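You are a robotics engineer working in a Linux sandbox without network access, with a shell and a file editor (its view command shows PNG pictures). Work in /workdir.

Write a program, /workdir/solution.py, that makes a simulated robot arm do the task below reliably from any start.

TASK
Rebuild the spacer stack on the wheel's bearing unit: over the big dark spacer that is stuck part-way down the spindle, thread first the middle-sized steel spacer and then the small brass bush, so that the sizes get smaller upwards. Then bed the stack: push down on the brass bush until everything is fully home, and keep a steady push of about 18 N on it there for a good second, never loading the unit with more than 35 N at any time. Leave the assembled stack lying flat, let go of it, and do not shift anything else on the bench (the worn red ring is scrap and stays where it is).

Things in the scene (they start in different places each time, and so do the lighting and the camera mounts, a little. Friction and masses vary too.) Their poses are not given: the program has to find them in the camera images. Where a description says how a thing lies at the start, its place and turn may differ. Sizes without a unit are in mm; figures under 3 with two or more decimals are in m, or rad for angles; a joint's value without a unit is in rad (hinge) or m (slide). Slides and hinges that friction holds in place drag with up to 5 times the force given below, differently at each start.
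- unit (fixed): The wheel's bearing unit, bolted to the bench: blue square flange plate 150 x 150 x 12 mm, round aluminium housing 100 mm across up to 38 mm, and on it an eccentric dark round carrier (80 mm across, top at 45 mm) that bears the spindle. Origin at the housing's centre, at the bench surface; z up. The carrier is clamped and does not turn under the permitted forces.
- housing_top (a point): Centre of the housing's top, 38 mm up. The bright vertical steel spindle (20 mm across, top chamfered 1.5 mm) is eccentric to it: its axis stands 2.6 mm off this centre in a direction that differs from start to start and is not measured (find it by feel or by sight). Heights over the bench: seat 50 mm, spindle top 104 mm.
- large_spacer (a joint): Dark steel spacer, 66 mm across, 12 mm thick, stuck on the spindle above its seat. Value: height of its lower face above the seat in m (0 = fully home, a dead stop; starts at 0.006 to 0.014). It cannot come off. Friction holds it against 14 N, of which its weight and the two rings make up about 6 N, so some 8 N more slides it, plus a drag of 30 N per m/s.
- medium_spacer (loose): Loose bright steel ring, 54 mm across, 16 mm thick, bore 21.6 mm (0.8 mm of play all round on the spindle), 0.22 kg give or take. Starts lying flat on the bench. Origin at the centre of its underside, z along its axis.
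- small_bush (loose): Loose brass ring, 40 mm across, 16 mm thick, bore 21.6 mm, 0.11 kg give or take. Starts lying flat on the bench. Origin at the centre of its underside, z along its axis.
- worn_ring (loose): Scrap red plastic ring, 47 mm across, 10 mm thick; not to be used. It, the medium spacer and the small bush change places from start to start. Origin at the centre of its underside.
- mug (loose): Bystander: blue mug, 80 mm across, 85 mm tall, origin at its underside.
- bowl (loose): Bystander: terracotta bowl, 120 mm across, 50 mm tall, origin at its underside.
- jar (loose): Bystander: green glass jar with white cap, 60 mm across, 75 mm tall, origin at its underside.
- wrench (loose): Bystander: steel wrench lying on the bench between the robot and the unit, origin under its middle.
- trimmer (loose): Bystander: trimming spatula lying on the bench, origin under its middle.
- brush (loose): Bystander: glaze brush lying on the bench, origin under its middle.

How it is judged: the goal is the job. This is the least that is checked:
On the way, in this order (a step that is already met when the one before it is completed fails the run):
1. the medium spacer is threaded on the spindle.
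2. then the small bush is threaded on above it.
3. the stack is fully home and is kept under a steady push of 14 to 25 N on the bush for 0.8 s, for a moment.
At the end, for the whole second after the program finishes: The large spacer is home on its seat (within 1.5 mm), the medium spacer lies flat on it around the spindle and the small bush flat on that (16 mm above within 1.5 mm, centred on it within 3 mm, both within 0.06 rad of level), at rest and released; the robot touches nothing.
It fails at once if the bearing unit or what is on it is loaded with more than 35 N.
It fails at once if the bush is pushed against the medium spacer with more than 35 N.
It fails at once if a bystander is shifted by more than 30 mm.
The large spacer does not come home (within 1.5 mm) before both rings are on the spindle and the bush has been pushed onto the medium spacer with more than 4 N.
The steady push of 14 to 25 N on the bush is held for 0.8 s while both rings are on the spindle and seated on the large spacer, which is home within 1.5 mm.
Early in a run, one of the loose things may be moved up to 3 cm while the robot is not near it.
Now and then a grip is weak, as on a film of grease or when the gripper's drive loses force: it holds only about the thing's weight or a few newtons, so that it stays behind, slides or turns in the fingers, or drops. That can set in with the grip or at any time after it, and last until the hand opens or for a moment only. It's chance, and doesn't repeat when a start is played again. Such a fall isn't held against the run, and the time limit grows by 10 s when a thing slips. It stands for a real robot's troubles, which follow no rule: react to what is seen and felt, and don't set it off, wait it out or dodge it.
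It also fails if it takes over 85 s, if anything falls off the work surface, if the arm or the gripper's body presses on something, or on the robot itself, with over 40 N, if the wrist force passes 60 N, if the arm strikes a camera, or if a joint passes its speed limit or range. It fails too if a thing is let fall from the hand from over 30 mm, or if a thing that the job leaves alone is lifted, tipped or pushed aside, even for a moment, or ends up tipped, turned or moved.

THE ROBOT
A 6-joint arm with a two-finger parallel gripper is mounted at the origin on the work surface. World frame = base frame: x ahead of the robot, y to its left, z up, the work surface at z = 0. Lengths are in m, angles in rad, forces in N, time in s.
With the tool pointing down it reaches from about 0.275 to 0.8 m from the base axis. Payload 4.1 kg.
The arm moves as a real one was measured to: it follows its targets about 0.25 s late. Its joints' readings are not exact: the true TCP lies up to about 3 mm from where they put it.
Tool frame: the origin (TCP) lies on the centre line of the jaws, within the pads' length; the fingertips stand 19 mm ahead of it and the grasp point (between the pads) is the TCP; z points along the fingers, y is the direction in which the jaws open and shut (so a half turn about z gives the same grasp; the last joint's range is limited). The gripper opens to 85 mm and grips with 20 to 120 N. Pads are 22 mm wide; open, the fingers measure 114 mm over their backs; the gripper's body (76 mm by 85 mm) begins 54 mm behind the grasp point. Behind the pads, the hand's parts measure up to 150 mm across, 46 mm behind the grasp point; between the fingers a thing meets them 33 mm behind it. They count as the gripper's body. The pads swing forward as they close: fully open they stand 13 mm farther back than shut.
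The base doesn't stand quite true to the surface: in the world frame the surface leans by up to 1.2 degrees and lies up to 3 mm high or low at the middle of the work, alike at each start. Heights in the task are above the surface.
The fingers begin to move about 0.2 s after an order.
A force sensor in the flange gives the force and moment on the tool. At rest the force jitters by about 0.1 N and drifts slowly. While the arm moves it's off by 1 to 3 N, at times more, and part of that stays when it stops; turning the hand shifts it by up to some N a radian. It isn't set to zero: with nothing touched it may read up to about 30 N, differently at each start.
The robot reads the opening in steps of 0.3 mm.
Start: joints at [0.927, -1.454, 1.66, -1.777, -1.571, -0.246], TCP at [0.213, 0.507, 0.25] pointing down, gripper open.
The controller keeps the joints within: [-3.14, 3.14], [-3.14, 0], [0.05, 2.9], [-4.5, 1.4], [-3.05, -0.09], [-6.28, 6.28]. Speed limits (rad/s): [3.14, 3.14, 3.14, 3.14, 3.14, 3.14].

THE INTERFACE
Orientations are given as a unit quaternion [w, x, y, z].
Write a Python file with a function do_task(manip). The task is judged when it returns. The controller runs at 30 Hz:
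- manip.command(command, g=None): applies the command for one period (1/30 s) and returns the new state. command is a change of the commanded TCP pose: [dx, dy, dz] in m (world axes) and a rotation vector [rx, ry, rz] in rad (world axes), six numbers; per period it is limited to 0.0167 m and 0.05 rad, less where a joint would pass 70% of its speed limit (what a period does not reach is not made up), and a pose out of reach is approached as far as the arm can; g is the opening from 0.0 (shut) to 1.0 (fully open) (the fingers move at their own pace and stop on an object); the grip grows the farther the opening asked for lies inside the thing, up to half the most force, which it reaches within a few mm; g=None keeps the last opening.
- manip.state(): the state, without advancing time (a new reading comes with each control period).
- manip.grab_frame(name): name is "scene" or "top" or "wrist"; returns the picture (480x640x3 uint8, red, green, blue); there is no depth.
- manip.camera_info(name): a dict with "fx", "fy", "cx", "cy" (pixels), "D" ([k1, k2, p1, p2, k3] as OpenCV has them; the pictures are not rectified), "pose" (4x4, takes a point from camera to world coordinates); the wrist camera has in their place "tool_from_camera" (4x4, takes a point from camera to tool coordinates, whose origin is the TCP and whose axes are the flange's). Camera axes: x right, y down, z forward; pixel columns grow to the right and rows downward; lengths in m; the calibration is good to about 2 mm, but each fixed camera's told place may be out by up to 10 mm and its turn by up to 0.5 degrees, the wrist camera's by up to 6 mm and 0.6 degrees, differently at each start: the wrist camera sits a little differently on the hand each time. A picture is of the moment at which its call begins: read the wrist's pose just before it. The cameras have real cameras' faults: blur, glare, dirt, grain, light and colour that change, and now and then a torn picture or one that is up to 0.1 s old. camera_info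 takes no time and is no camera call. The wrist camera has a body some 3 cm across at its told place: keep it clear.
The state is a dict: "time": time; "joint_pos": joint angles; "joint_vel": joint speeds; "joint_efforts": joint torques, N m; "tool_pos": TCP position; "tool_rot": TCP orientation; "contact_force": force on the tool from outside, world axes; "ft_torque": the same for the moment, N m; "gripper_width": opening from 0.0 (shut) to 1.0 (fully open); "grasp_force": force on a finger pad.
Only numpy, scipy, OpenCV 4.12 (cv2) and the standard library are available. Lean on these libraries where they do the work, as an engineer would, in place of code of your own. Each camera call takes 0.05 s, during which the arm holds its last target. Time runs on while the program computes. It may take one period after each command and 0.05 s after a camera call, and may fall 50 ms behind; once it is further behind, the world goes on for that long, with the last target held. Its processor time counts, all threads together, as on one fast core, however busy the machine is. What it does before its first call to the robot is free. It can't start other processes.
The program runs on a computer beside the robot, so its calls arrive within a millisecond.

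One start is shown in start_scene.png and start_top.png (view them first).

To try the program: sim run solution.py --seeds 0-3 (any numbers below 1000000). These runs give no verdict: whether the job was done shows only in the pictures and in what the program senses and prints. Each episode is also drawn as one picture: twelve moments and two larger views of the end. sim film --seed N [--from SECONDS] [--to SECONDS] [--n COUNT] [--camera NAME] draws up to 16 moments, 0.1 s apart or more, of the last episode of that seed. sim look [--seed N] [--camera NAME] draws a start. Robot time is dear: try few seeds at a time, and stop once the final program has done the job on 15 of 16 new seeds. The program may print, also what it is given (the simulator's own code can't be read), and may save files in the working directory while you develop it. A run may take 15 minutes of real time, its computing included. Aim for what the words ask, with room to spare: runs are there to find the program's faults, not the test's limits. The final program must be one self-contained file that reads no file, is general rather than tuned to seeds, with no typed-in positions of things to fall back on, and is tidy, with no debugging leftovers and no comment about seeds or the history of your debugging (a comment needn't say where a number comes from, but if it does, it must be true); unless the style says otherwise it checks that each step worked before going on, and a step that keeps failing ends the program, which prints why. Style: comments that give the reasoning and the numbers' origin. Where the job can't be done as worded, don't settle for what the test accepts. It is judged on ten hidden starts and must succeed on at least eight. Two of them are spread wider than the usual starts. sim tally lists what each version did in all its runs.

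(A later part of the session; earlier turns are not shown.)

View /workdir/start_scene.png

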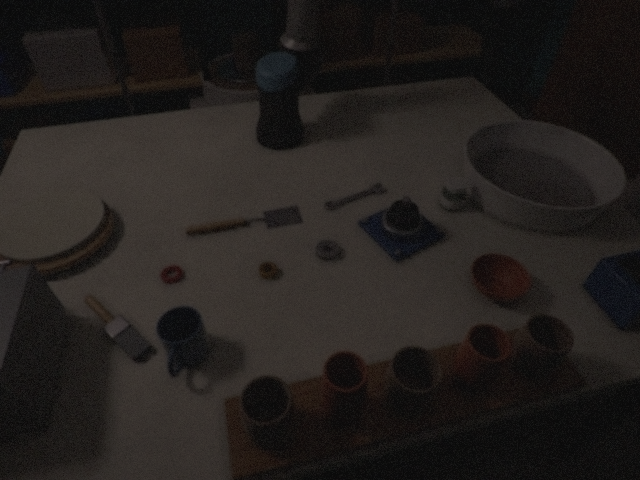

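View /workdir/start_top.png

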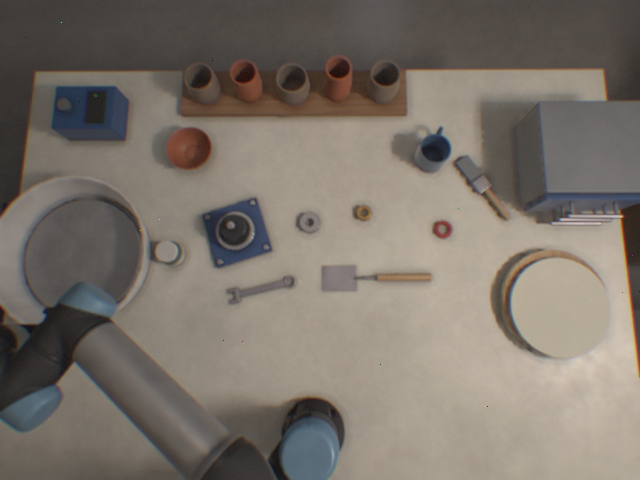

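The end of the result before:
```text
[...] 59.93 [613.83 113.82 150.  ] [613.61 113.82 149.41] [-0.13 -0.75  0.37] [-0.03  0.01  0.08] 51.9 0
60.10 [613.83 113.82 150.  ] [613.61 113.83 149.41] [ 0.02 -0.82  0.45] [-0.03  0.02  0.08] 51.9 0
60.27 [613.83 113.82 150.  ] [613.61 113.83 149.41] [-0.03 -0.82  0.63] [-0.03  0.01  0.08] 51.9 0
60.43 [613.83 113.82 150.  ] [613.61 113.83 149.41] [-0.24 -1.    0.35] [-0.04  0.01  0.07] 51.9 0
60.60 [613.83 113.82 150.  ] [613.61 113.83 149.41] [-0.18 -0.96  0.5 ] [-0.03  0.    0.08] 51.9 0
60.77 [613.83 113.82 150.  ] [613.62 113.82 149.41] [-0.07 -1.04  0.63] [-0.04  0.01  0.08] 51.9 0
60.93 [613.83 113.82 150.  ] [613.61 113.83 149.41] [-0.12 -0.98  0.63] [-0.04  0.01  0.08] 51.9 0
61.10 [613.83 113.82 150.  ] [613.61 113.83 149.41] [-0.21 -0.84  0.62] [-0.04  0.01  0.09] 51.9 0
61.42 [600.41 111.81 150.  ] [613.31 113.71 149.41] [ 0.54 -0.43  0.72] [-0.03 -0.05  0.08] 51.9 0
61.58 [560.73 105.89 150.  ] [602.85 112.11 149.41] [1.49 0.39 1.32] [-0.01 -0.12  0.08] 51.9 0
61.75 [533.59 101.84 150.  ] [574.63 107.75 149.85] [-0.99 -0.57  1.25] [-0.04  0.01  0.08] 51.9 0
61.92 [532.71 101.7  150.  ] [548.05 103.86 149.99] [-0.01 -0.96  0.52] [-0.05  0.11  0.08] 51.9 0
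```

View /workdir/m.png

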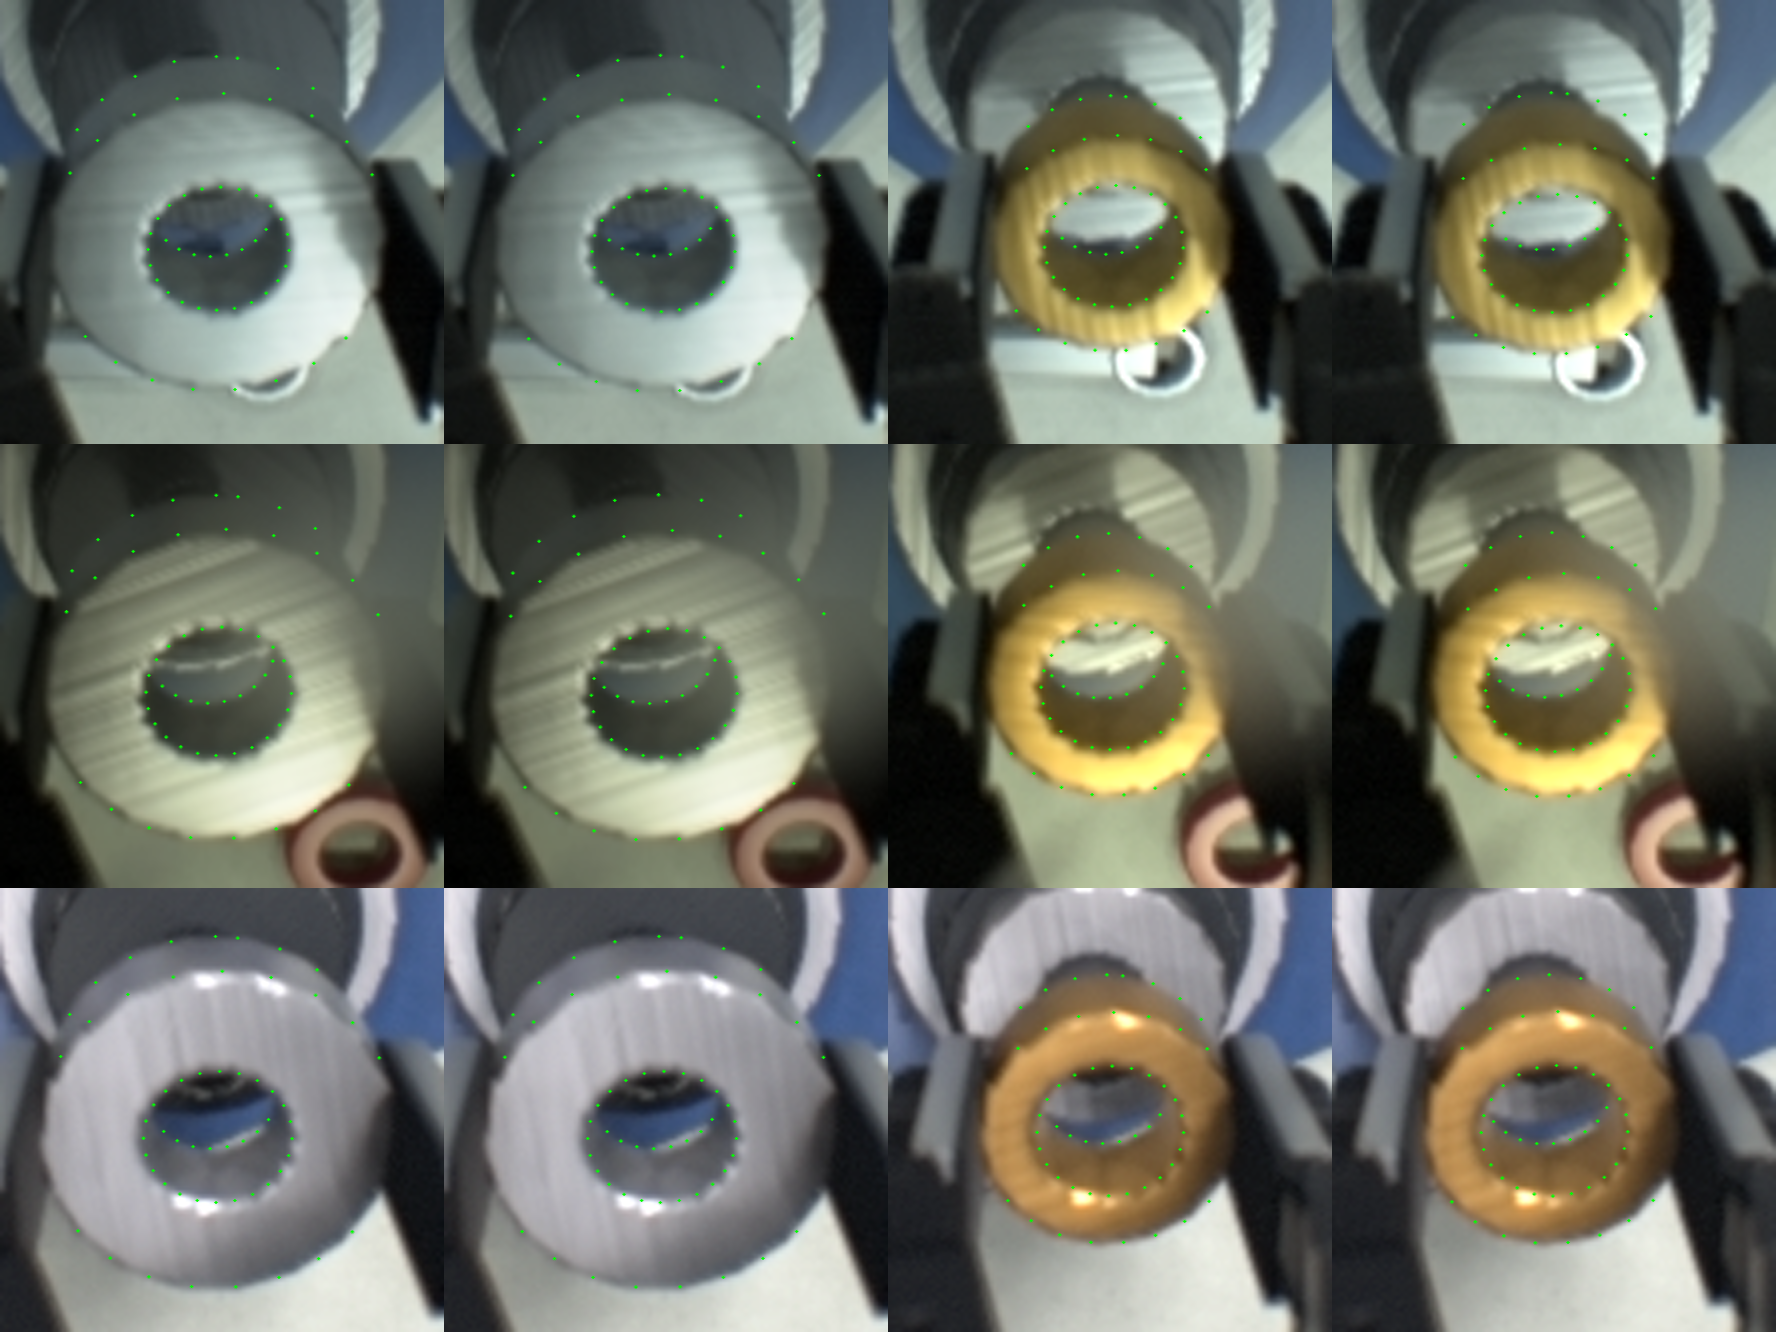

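```bash
cd /workdir; cat > t9.py <<'E'
from dv import *
from solution import *
import glob,os
o,vs=load('d/r_22108093.pkl'); out=[]
for i in (5,6,7,8):
    v=vs[i]; 
    top=spot_ring(v,SPACER,np.array([.55,-.023,.0184]),.14,.001,1)[0]
    p,q=fit_ring([v],SPACER,np.r_[top-THICK*UP,0,0]); print(v.t,top*1e3,p*1e3,q); x=ring_outline(SPACER)(p,v); out.append(draw(v,x[0][x[2]][::2],55))
sheet(out,4)
for f in sorted(glob.glob('d/r_*'),key=os.path.getmtime):
    o,vs=load(f); sp=o['spindle']; s=''
    for v in vs[2:]:
        if v.cam=='wrist' and np.linalg.norm((v.eye-sp)[:2])<.012:
            for ring,rest in ((SPACER,.062),(BUSH,.078)):
                P=Plan(v,at_height(sp,sp[2]-.104+rest+.026),.06,.001); d=P.distance_to(sp)
                c=np.median(P.log[(d>BORE+.003)&(d<ring.radius-.002)],0)-np.median(P.log[(d>ring.radius+.002)&(d<ring.radius+.004)],0)
                s+=f' {c.mean():.2f}' if ring is SPACER else f'/{c[0]-c[2]:.2f} |'
    print(f,s)
E
python3 t9.py
```

View /workdir/m.png

```text
13.9417 [549.  -25.   18.4] [550.18 -23.79  -3.64   0.29  -0.42] 0.5335543640442346
15.9833 [550.  -22.   18.4] [548.29 -22.41   0.98   3.47   2.26] 0.595249462911756
18.6 [549.  -25.   18.4] [549.14 -23.46  -2.64  -0.32  -0.02] 0.613718957827359
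20.5083 [551.  -22.   18.4] [549.07 -22.29   1.98   0.44   6.89] 0.5382099833017632
d/r_2204998.pkl  -0.06/0.01 |
d/r_2208035.pkl  -0.07/0.00 | 0.65/-0.02 | 0.46/0.47 |
d/r_2208074.pkl  0.01/-0.00 | 0.65/-0.02 | 0.50/0.53 |
d/r_2208242.pkl  -0.25/-0.00 | 0.66/-0.01 | 0.48/0.69 |
d/r_2208702.pkl  0.11/-0.01 |
d/r_2208713.pkl  -0.02/-0.00 |
d/r_2208715.pkl  0.02/0.00 |
d/r_2208722.pkl  0.04/-0.01 |
d/r_22108093.pkl  -0.04/-0.00 | 0.79/-0.01 | 0.61/0.67 |
d/r_22109343.pkl  0.00/-0.05 | 0.65/-0.02 | 0.45/0.50 |
d/r_22109597.pkl  -0.13/-0.02 | 0.66/-0.00 | 0.44/0.63 |
d/r_22110695.pkl  -0.10/0.00 | 0.79/-0.01 | 0.64/0.66 |
```

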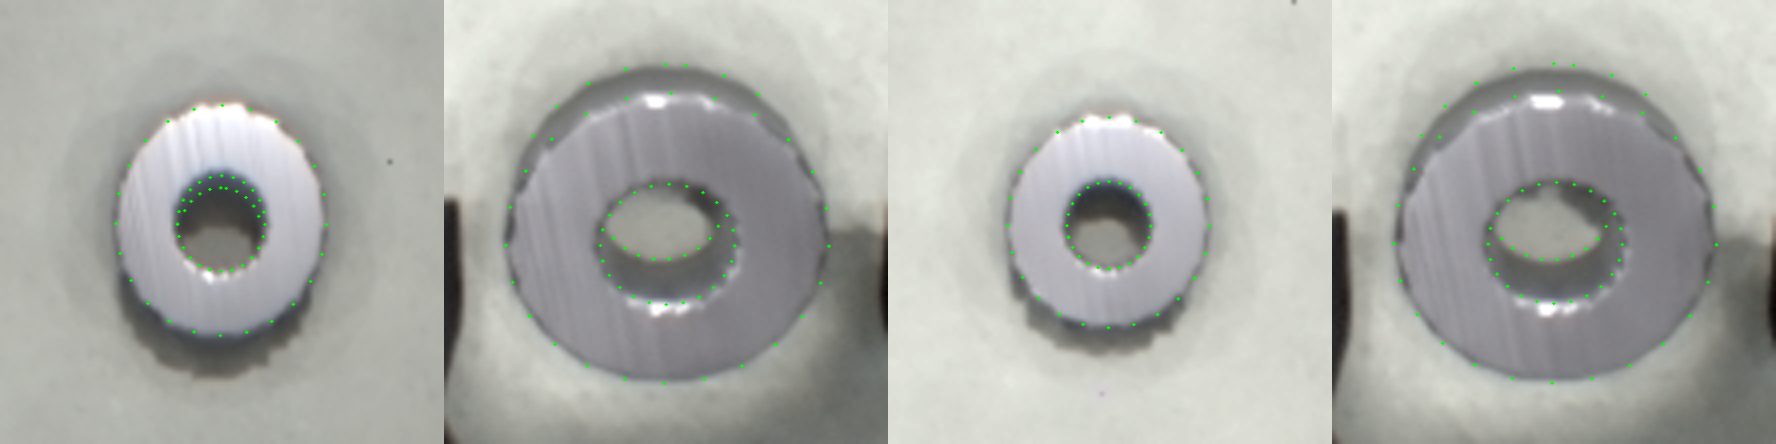

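```bash
cd /workdir; python3 - <<'E'
s=open('solution.py').read()
def rep(a,b):
    global s
    assert s.count(a)==1,a
    s=s.replace(a,b)
def between(a,b,new):
    global s
    i=s.index(a); j=s.index(b,i) if b else len(s)
    s=s[:i]+new+s[j:]
between("    def settle(self):","    def tare",'''    def settle(self):
        """Wait until the arm has come to rest, at its target or, failing that, anywhere."""
        for i in range(45):
            arrived = np.linalg.norm(self.pos - self.target) < 0.0003 or i * DT > 3 * LAG
            if arrived and np.abs(self.state["joint_vel"]).max() < 0.015:
                return
            self.step()

''')
between("            if np.linalg.norm(self.pos - goal) > 0.002","    def rise",'''
    def resync(self):
        """At rest and touching nothing: if the controller did cut a move short, take note."""
        if (np.linalg.norm(self.pos - self.target) > 0.001
                or (self.rot * self.turn.inv()).magnitude() > 0.005):
            self.target, self.rot = self.pos.copy(), self.turn

''')
rep("hand_down(yaw), opening=opening)\n        return self.look()","hand_down(yaw), opening=opening)\n        self.arm.resync()\n        return self.look()")
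rep("            if force[2] > TOUCH:\n                height","            if force[2] > TOUCH or np.linalg.norm(force) > 5 * TOUCH:\n                height")
rep("            if compliant:\n                target[:2] += YIELD * DT * side_force(force)","            if compliant:\n                target[:2] += 2 * YIELD * DT * side_force(force)")
rep('''less a 0.7 N dead band for the sensor's wander."""''','''less a 1 N dead band for the sensor's wander."""''')
rep("1 - 0.7 / max","1 - 1.0 / max")
rep("> HOUSING_R + 0.01\n","> HOUSING_R\n")
rep('''        centre = place + THICK * UP
''','''        centre = at_height(place, self.bench + THICK)
''')
rep("fits = [fit_ring([view], ring, start)]","fits = [fit_ring([view], ring, start, height=0.002)]")
rep('''            tops = spot_ring(view, ring, centre, half, 0.002, 3, unit)
            self.hints[ring] = [top - THICK * UP for top in tops]
''','''            self.hints[ring] = spot_ring(view, ring, centre, half, 0.002, 3, unit)
''')
rep('''        pose, _ = fit_ring([above, view], ring, pose, tilt=0.1 if ring in self.dropped else 0.01)
''','''        tilt = 0.1 if ring in self.dropped else 0.01
        pose, _ = best_fit(fit_ring([above, view], ring, pose + [0, 0, dz, 0, 0], tilt=tilt)
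                           for dz in (-0.004, 0.0, 0.004))
''')
rep("level - 0.005, 0.04,","level - 0.005, 0.03,")
between("        # The height felt at the pick","    def release",'''        # One view gives the range poorly, so the height felt at the pick is used. It is given
        # up only for a clearly better fit that a slip can explain: slid down, or well turned.
        pose, quality = fit_ring([view], ring, start, height=0.0002, jaws=jaws)
        moved, better = best_fit(
            fit_ring([view], ring, start + [0, 0, slide, 0, tilt], tilt=0.05, jaws=jaws)
            for slide in (0, -0.006) for tilt in (0, 0.3, -0.3))
        report(self.arm, f"in the hand: {np.round(1e3 * (pose - start), 1)}, fit {quality:.2f}; "
               f"free {np.round(1e3 * (moved - start), 1)}, fit {better:.2f}")
        if better > quality + 0.06 and (moved[2] < start[2] - 0.0025 or abs(moved[4]) > 0.15):
            pose, quality = moved, better
        if quality < 0.25:
            raise Retry("it does not sit properly in the hand")
        return pose[:3] - view.tool[:3, 3], pose[4]

    def ease_in(self, contact):
        """Press lightly and give way sideways, so that the chamfer leads the ring in."""
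        arm = self.arm
        heights = []        # of the TCP, while in contact
        while arm.pos[2] > contact - 0.0035:
            force, target = arm.force, arm.target.copy()
            if force[2] > TOUCH:
                # The servo is a spring of 16 N/mm, so a target 0.35 mm ahead presses with 6 N.
                target[2] = arm.pos[2] - 0.00035
                heights.append(arm.pos[2])
            else:
                target[2] -= 0.004 * DT
            target[:2] += 3 * YIELD * DT * side_force(force)
            arm.step(target)
            # A ring that does not sink 0.1 mm in half a second stands on the flat of the tip.
            if len(heights) > 90 or len(heights) > 20 and heights[-16] - heights[-1] < 0.0001:
                return False
        return True

    def lower_on(self, tip, home):
        """Lower the ring onto the stack. Returns the height at which it is blocked, or None.

        At the TCP heights tip and home, its underside meets the spindle and the bedded stack.
        """
        arm = self.arm
        contact = arm.feel_down(tip - 0.003, 0.02, slow=(tip + 0.002, 0.005))
        if contact is not None and not self.ease_in(contact):
            return contact
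        report(arm, f"first contact {contact and round(1e3*(contact-tip),1)} shift {np.round(1e3*(arm.pos-self.aim)[:2],1)}")
        # A slow landing, so that the large spacer is not driven home before its time.
        highest = home + STUCK_MAX
        contact = arm.feel_down(home, 0.02, slow=(highest + 0.002, 0.005), compliant=True)
        report(arm, f"landed {contact and round(1e3*(contact-home),1)}")
        return contact if contact is not None and contact > highest + 0.005 else None

    def thread(self, ring, height, rest):
        """Carry the held ring to the spindle and set it down; rest is its height when home."""
        arm = self.arm
        over = self.spindle + (height + 0.016) * UP
        arm.rise(over[2])
        arm.move(over, hand_down(0))
        grip, tilt = self.measure_in_hand(ring, height)
        if abs(tilt) > 0.06:    # the play allows 0.1 rad; more than half of that is levelled out
            level = Rotation.from_euler("y", -tilt)
            grip = level.apply(grip)
            arm.move(over + 0.005 * UP, level * arm.rot)
        arm.tare()
        # Feeling for the bore's walls showed that the aim by sight lies 0.7 mm too far along x.
        aim = self.spindle - grip - 0.0007 * heading(0)
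        self.aim = aim
        # Play and chamfer catch 2.3 mm of error. Should that not do, feel round the first try,
        # first along x, in which the slanting view of the held ring is least sure.
        for offset in [np.zeros(3), *(0.003 * heading(k * np.pi / 3) for k in (3, 0, 2, 5, 1, 4))]:
            arm.move(at_height(aim + offset, arm.target[2]), settle=False)
            blocked = self.lower_on(aim[2], self.bench + rest - grip[2])
            if blocked is None:
                return
            report(arm, f"{ring.name} does not pass the spindle's tip; trying beside")
            aim[2] = max(aim[2], blocked)
            arm.move(at_height(arm.pos, aim[2] + 0.004), settle=False)
        raise Retry("the bore does not find the spindle")

''')
between("    def inspect(","    def push(",'''    def perched(self):
        """Whether a ring stands on the spindle's tip; the shut fingertips feel for it."""
        arm = self.arm
        arm.rise()
        arm.move(at_height(self.spindle, TRAVEL_Z), hand_down(0), opening=0.0)
        arm.tare()
        # A perched ring's top is 16 mm above the tip, that of a threaded bush at most 4 mm.
        found = arm.feel_down(self.spindle[2] + tip_reach(0.0) + 0.011, 0.02) is not None
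        arm.rise()
        return found

    def threaded(self, view, ring, rest):
        """Whether the view from above shows the ring round the spindle."""
        plan = Plan(view, at_height(self.spindle, self.bench + rest + 0.010 + THICK), 0.06, 0.001)
        radius = plan.distance_to(self.spindle)
        face = plan.log[(radius > BORE + 0.003) & (radius < ring.radius - 0.002)]
        below = plan.log[(radius > ring.radius + 0.002) & (radius < ring.radius + 0.004)]
        contrast = np.median(face, axis=0) - np.median(below, axis=0)
        # Steel is brighter than the dark spacer under it, and brass yellower than the steel:
        # in trials by 0.47 or more with the ring there, and by at most 0.11 without it.
        report(self.arm, f"contrast {np.round(contrast,2)}")
        return (contrast[0] - contrast[2] if ring.colour == "brass" else contrast.mean()) > 0.27

    def fit_on(self, ring, rest):
        """Bring the ring onto the stack, where its underside is rest above the bench when home."""
        arm, found = self.arm, None
        for _ in range(5):
            pose, view = found or self.locate(ring)
            found = origin = None
            try:
                height = self.pick(ring, pose, view)
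                origin = Place(arm.target, arm.rot)
                self.thread(ring, height, rest)
            except Retry as reason:
                report(arm, f"{ring.name}: {reason}")
                arm.back_off()
                if arm.held:
                    with suppress(Retry):
                        self.put_back(origin)
            self.release(ring)
            # Whatever became of the ring, it is most likely under the hand.
            self.hints[ring] = [arm.pos]
            if origin:
                self.dropped.add(ring)
            if np.linalg.norm((arm.pos - self.spindle)[:2]) < 0.04:
                perched = self.perched()
                view = self.look_down_on(self.spindle, TRAVEL_Z)
                if perched:
                    tops = spot_ring(view, ring, self.spindle + THICK * UP, 0.13, 0.001, 1,
                                     farthest=0.012)
                    found = np.r_[(tops or [self.spindle])[0][:2], self.spindle[2], 0, 0], view
                elif self.threaded(view, ring, rest):
                    report(arm, f"{ring.name} is on the spindle")
                    return
        raise Failure(f"the {ring.name} would not go on in five tries")

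''')
rep("def put_back(self, ring, place)","def put_back(self, place)")
between("        arm.move(at_height(self.spindle, TRAVEL_Z - 0.008)","        self.push(PUSH, home, 1.5)",'''        arm.move(at_height(self.spindle, home + STUCK_MAX + 0.010), hand_down(0), opening=opening)
        arm.tare()
        if arm.feel_down(home - 0.003, 0.02, slow=(home + STUCK_MAX + 0.001, 0.008)) is None:
            raise Failure("the fingertips find no bush to push on")
''')
rep('''                raise Failure("the fingertips find no bush to push on")
            still''','''                raise Failure("the fingertips went past the height of home")
            still''')
open('solution.py','w').write(s)
E
cat > t10.py <<'E'
from dv import *
from solution import *
import glob,os
orig=Plan.peaks; rec=[]
def pk(self,score,least,count=1):
    r=orig(self,score,0.01,3); rec[:]=[round(float(score[self.distance_to(p)<1e-5][0]),2) for p in r]; return r
Plan.peaks=pk
for f in sorted(glob.glob('d/r_*'),key=os.path.getmtime):
    o,vs=load(f); sp=o['spindle']; print(f)
    for ring in (SPACER,BUSH):
        spot_ring(vs[0],ring,np.array([.52,0,.016]),(.28,.5),.002,3,sp); s=f'   {ring.colour} top {rec} '
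        for v in vs[3:4]+vs[5:]:
            if v.held or v.tool[2,3]<.135 or (v is not vs[3] and np.linalg.norm((v.eye-sp)[:2])<.08): continue
            t=spot_ring(v,ring,at_height(v.eye,.016),.14,.001,3,sp)
            if t: s+=f'| {rec[0]}({fit_ring([v],ring,np.r_[t[0]-THICK*UP,0,0],height=.002)[1]:.2f}) {rec[1:2]}'
        print(s)
E
python3 t10.py
```

```text
d/r_2204998.pkl
   steel top [0.69, 0.46, 0.43] | 0.2(0.26) [0.19]| 0.63(0.60) [0.16]| 0.26(0.34) [0.22]| 0.62(0.49) [0.17]| 0.2(0.27) [0.2]
   brass top [0.88, 0.15, 0.12] | 0.86(0.66) []| 0.46(0.31) [0.1]
d/r_2208035.pkl
   steel top [0.71, 0.5, 0.31] | 0.26(0.28) [0.26]| 0.68(0.48) [0.27]| 0.48(0.26) [0.39]
   brass top [0.72, 0.11, 0.11] | 0.31(0.30) [0.07]| 0.83(0.52) []
d/r_2208074.pkl
   steel top [0.73, 0.48, 0.32] | 0.32(0.26) [0.26]| 0.77(0.56) [0.31]| 0.46(0.27) [0.3]
   brass top [0.8, 0.18, 0.16] | 0.02(0.21) []| 0.79(0.62) [0.26]
d/r_2208242.pkl
   steel top [0.73, 0.49, 0.39] | 0.33(0.25) [0.28]| 0.66(0.56) [0.34]| 0.65(0.59) [0.3]| 0.36(0.30) [0.26]
   brass top [0.78, 0.2, 0.19] | 0.84(0.59) [0.15]
d/r_2208702.pkl
   steel top [0.65, 0.59, 0.38] | 0.28(0.26) [0.27]
   brass top [0.85, 0.3, 0.12] 
d/r_2208713.pkl
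   steel top [0.89, 0.65, 0.49] | 0.34(0.31) [0.29]
   brass top [0.93, 0.16, 0.07] 
d/r_2208715.pkl
   steel top [0.68, 0.58, 0.43] | 0.26(0.27) [0.24]
   brass top [0.83, 0.21, 0.12] | 0.26(0.31) [0.15]
d/r_2208722.pkl
   steel top [0.89, 0.55, 0.53] | 0.29(0.26) [0.27]
   brass top [0.77, 0.19, 0.17] 
d/r_22108093.pkl
   steel top [0.89, 0.55, 0.53] | 0.26(0.20) [0.22]| 0.78(0.51) [0.27]| 0.7(0.62) [0.21]| 0.49(0.35) [0.42]
   brass top [0.77, 0.19, 0.17] | 0.79(0.52) []
d/r_22109343.pkl
   steel top [0.63, 0.51, 0.38] | 0.33(0.21) [0.27]| 0.59(0.54) [0.27]| 0.58(0.60) [0.25]| 0.42(0.27) [0.41]
   brass top [0.84, 0.18, 0.16] | 0.37(0.24) [0.07]| 0.2(0.27) [0.13]| 0.26(0.35) [0.13]| 0.74(0.57) [0.29]
d/r_22109597.pkl
   steel top [0.65, 0.59, 0.38] | 0.26(0.26) [0.23]| 0.63(0.58) [0.36]| 0.28(0.32) [0.21]| 0.43(0.31) [0.31]| 0.39(0.39) [0.21]
   brass top [0.85, 0.3, 0.12] | 0.84(0.62) []| 0.61(0.36) []
d/r_22110695.pkl
   steel top [0.77, 0.66, 0.41] | 0.34(0.30) [0.29]| 0.69(0.60) [0.16]| 0.69(0.65) [0.17]| 0.37(0.33) [0.22]
   brass top [0.86, 0.36, 0.35] | 0.87(0.72) [0.21]
```

```bash
cd /workdir; python3 - <<'E'
s=open('solution.py').read()
def rep(a,b):
    global s
    assert s.count(a)==1,a
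    s=s.replace(a,b)
def between(a,b,new):
    global s
    i=s.index(a); j=s.index(b,i) if b else len(s)
    s=s[:i]+new+s[j:]
between("    def peaks(","def spot_unit",'''    def peaks(self, score, least, count=1):
        """Up to count (place, score) pairs above least, best first."""
        found = []
        while len(found) < count and score.max() > least:
            place = self.points[np.unravel_index(score.argmax(), score.shape)]
            found.append((place, score.max()))
            score = score * (self.distance_to(place) > 0.025)
        return found


''')
rep("    return found[0]\n","    return found[0][0]\n")
rep('''"""Likely places of the ring's top face at the height of centre, best first."""''','''"""Likely places of the ring's top face at the height of centre, with their scores."""''')
rep("            self.hints[ring] = spot_ring(view, ring, centre, half, 0.002, 3, unit)","            self.hints[ring] = [top for top, _ in spot_ring(view, ring, centre, half, 0.002, 3, unit)]")
rep("for top in spot_ring(view, ring, centre, 0.14","for top, score in spot_ring(view, ring, centre, 0.14")
rep("            if quality > SEEN:\n                return pose, view","            if score * quality > 0.21:      # in trials, rings gave 0.3 or more, clutter up to 0.17\n                return pose, view")
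rep("found = np.r_[(tops or [self.spindle])[0][:2], self.spindle[2], 0, 0], view","place = tops[0][0] if tops else self.spindle\n                    found = np.r_[at_height(place, self.spindle[2]), 0, 0], view")
open('solution.py','w').write(s)
E
cat > hook_stage.py <<'E'
_th=Job.thread; _done=set()
def _thread(self,ring,height,rest):
    if ring in _done: return _th(self,ring,height,rest)
    _done.add(ring); arm=self.arm; mode=MODES[ring.colour]
    if mode=='perch': p=self.spindle+[.003,-.004,0]
    else:
        v=[v for v in _V if v['cam']=='wrist'][1]; w=View.__new__(View); w.__dict__.update(v); w.image=v['image'].astype(np.float32); w.pose=w.tool@self.mount
        P=Plan(w,at_height(self.spindle,self.bench+.012),.13,.001); blue=(P.tint[...,2]-P.tint[...,0])>.3
        a=min(np.radians(np.arange(-135,-44,3)),key=lambda a:sum(blue[int(130+r*np.sin(a+d)),int(130+r*np.cos(a+d))] for r in range(70,110) for d in (-.2,0,.2)))
        p=at_height(self.spindle+heading(a)*(.075+.006),self.bench+.012)
    arm.rise(); arm.move(at_height(p,.15),hand_down(0 if mode=='perch' else a)); arm.move(p+(height+.008)*UP); arm.tare(); arm.feel_down(p[2]+height-.003,.006)
    arm.held=None; arm.wait(.5,opening=2*ring.radius+.012); arm.rise(); print('staged',mode); raise Retry('staged')
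Job.thread=_thread
Job.press=lambda self:None
E
(cat solution.py harness.py hook_stage.py; echo "MODES=dict(steel='perch',brass='lean')") > dev.py; sim run dev.py --seeds 12; (cat solution.py harness.py hook_stage.py; echo "MODES=dict(steel='lean',brass='perch')") > dev.py; sim run dev.py --seeds 13
```

```text
seed 12: ran (50.33 s, 1.44 s of it while the program computed)
  peaks (forces smoothed over 0.04 s; joint_speed as a share of its limit): {'wrist_N': 16.63, 'joint_speed': 0.43}
  printed:
    [ 11.7 s] spindle top at (469.7, 109.5, 105.0) mm, fit 0.83
    [ 16.6 s] medium spacer at (554.4, -85.8, 1.4) mm, fit 0.59, hand turned -80 deg
    [ 19.2 s] bench felt -1.6
    staged perch
    [ 26.4 s] medium spacer: staged
    [ 30.5 s] contrast [-0.31 -0.31 -0.31]
    [ 48.7 s] giving up: the medium spacer is nowhere to be seen
    /workdir/d/r_22132903.pkl
seed 12 drawn, picture: /workdir/pics/film_17_12.png
1 run
seed 13: ran (77.22 s, 1.45 s of it while the program computed)
  peaks (forces smoothed over 0.04 s; joint_speed as a share of its limit): {'wrist_N': 13.15, 'joint_speed': 0.48}
  printed:
    [ 11.7 s] spindle top at (577.2, 86.8, 105.0) mm, fit 0.79
    [ 16.6 s] medium spacer at (595.3, -204.0, -0.8) mm, fit 0.56, hand turned -60 deg
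    [ 19.1 s] bench felt -0.3
    staged lean
    [ 26.8 s] medium spacer: staged
    [ 33.6 s] medium spacer at (543.2, -4.5, -2.6) mm, fit 0.29, hand turned 70 deg
    [ 33.6 s] medium spacer: the close view does not agree with the first
    [ 40.2 s] medium spacer at (544.3, 0.5, 7.1) mm, fit 0.53, hand turned 70 deg
    [ 43.1 s] bench felt 0.0
    [ 46.7 s] in the hand: [ 0.9  0.6  0.  -0.4  2.8], fit 0.31; free [-1.000e-01  8.000e-01  9.000e-01 -9.000e+00 -2.959e+02], fit 0.60
    [ 50.7 s] first contact None shift [0.2 0.1]
    [ 52.6 s] landed 15.0
    [ 57.2 s] contrast [0.68 0.7  0.67]
    [ 57.2 s] medium spacer is on the spindle
    [ 61.9 s] small bush at (531.4, -181.2, 0.6) mm, fit 0.50, hand turned -70 deg
    [ 64.5 s] bench felt -1.7
    staged perch
    [ 71.6 s] small bush: staged
    [ 75.8 s] contrast [ 0.45  0.23 -0.23]
    [ 75.8 s] small bush is on the spindle
    /workdir/d/r_22142220.pkl
seed 13 drawn, picture: /workdir/pics/film_18_13.png
1 run
```

View /workdir/pics/film_17_12.png

```bash
cd /workdir; cat > t11.py <<'E'
from dv import *
from solution import *
o,vs=load('d/r_22132903.pkl'); o2,vs2=load('d/r_22142220.pkl')
print([round(v.t,1) for v in vs],[round(v.t,1) for v in vs2])
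ims=[cv2.putText((v.image*200/np.percentile(v.image,90)).clip(0,255).astype(np.uint8)[...,::-1].copy(),f'{v.t:.1f}',(5,25),0,1,(0,255,0),2) for v in vs[7:10]+vs2[7:12]+vs2[-1:]]
sheet(ims,3)
L=o['L']
for r in L[(L[:,0]>23.5)&(L[:,0]<30)][::5]: print(f'{r[0]:.2f}',r[1:4]*1e3,r[4:7]*1e3,r[7:10],f'{r[13]*1e3:.1f} {r[14]:.0f}')
E
python3 t11.py
```

View /workdir/m.png

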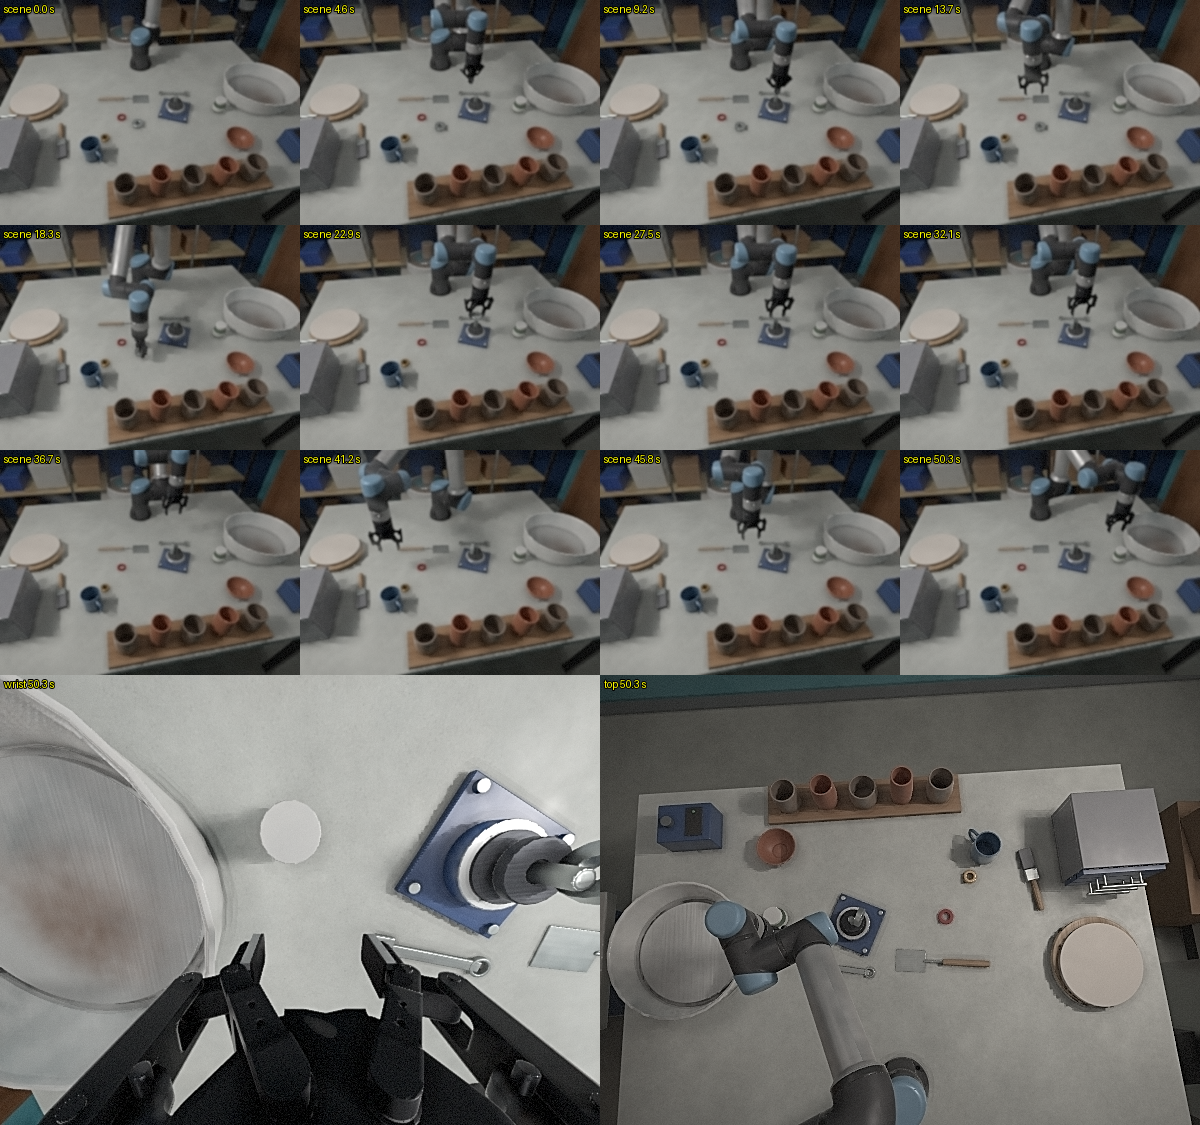

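```text
[0.0, 3.1, 5.4, 6.4, 7.7, 13.5, 16.6, 30.5, 31.2, 32.6, 35.2, 37.5, 39.0, 42.3, 43.7, 47.1, 48.7] [0.0, 3.4, 5.7, 6.7, 8.0, 13.9, 16.6, 30.6, 33.6, 37.2, 40.2, 46.7, 57.2, 59.0, 61.9, 75.8]
23.53 [472.69 105.46 130.66] [472.62 105.45 134.83] [-1.59  0.25 -2.14] 51.6 63
23.70 [472.69 105.46 130.66] [472.56 105.46 131.71] [-1.88  0.15 -2.04] 51.6 63
23.87 [472.69 105.46 130.66] [472.57 105.46 130.84] [-1.2   0.57 -2.45] 51.6 63
24.03 [472.69 105.46 130.46] [472.57 105.47 130.6 ] [ 0.01 -0.25 -0.35] 51.6 63
24.20 [472.69 105.46 129.46] [472.58 105.46 130.35] [-0.32  0.01  0.05] 51.6 63
24.37 [472.69 105.46 128.46] [472.57 105.46 129.64] [ 0.04 -0.41  0.18] 51.6 63
24.53 [472.69 105.46 127.46] [472.57 105.47 128.73] [-0.45 -0.39  0.79] 51.6 63
24.70 [472.69 105.46 126.46] [472.57 105.46 127.75] [-0.49 -0.15  1.45] 51.6 63
24.87 [472.69 105.46 125.46] [472.57 105.46 126.75] [-0.87 -0.19  0.96] 51.6 63
25.03 [472.69 105.46 124.46] [472.58 105.46 125.76] [-0.34 -0.4   0.28] 51.6 63
25.20 [472.69 105.46 123.46] [472.57 105.46 124.76] [-0.76 -0.25  0.11] 51.6 63
25.37 [472.69 105.46 122.46] [472.57 105.47 123.75] [-1.01 -0.58 -0.15] 51.6 63
25.53 [472.59 105.46 123.88] [472.77 105.46 123.2 ] [-2.05 -0.26  6.46] 51.6 63
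25.70 [472.59 105.46 123.88] [472.61 105.47 123.47] [-0.84  0.12  1.24] 51.6 63
25.87 [472.59 105.46 123.88] [472.59 105.46 123.73] [-1.07  0.47  2.59] 64.3 0
26.03 [472.59 105.46 123.88] [472.58 105.43 123.84] [-1.4   0.11  2.5 ] 65.9 0
26.20 [472.59 105.46 134.67] [472.52 105.46 124.12] [-0.36 -0.33  2.29] 65.9 0
26.37 [472.59 105.46 150.  ] [472.55 105.46 131.66] [-1.57 -0.02  1.19] 65.9 0
26.53 [472.55 105.46 132.16] [472.96 105.45 139.62] [-0.35 -0.62  3.34] 65.9 0
26.70 [472.55 105.46 132.16] [472.58 105.45 135.1 ] [-1.39 -0.02  3.1 ] 65.9 0
26.87 [472.55 105.46 132.16] [472.54 105.46 133.02] [-1.12 -0.36  2.33] 65.9 0
27.03 [472.55 105.46 135.52] [472.54 105.46 132.4 ] [-0.83  0.06  2.39] 65.9 0
27.20 [472.55 105.46 150.  ] [472.45 105.45 135.59] [-1.24 -0.21  1.82] 65.9 0
27.37 [469.69 109.46 150.  ] [472.41 105.81 144.45] [-0.31 -0.28  2.06] 65.9 0
27.53 [469.69 109.46 150.  ] [470.85 107.92 148.4 ] [-1.33 -0.05  1.95] 48.1 0
27.70 [469.69 109.46 150.  ] [470.03 109.   149.57] [-1.45 -0.32  2.2 ] 22.9 0
27.87 [469.69 109.46 150.  ] [469.78 109.34 149.89] [-1.11 -0.4   2.02] 0.3 0
28.03 [469.69 109.46 149.33] [469.71 109.42 149.97] [ 0.05  0.11 -0.11] 0.0 0
28.20 [469.69 109.46 146.  ] [469.71 109.45 149.38] [-0.04  0.17  0.49] 0.0 0
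28.37 [469.69 109.46 142.67] [469.7  109.45 147.07] [ 0.23 -0.29  0.54] 0.0 0
28.53 [469.69 109.46 139.33] [469.69 109.46 144.04] [0.04 0.17 0.44] 0.0 0
28.70 [469.69 109.46 136.  ] [469.7  109.45 140.78] [ 0.21  0.23 -0.03] 0.0 0
28.87 [469.69 109.46 134.99] [469.68 109.46 137.56] [0.32 0.52 0.39] 0.0 0
29.03 [469.69 109.46 134.99] [469.67 109.45 135.76] [0.22 0.15 0.82] 0.0 0
29.20 [469.69 109.46 137.81] [469.68 109.46 135.21] [0.36 0.02 0.6 ] 0.0 0
29.37 [469.69 109.46 150.  ] [469.6  109.45 137.88] [ 0.04  0.   -0.17] 0.0 0
29.53 [448.72 106.49 150.  ] [468.76 109.25 145.34] [1.24 1.1  0.68] 0.0 0
29.70 [409.56 100.96 150.  ] [453.94 107.07 148.86] [ 0.64  0.39 -0.16] 0.0 0
29.87 [395.61  98.99 150.  ] [424.79 102.84 150.38] [-0.4  -0.01  0.73] 0.0 0
```

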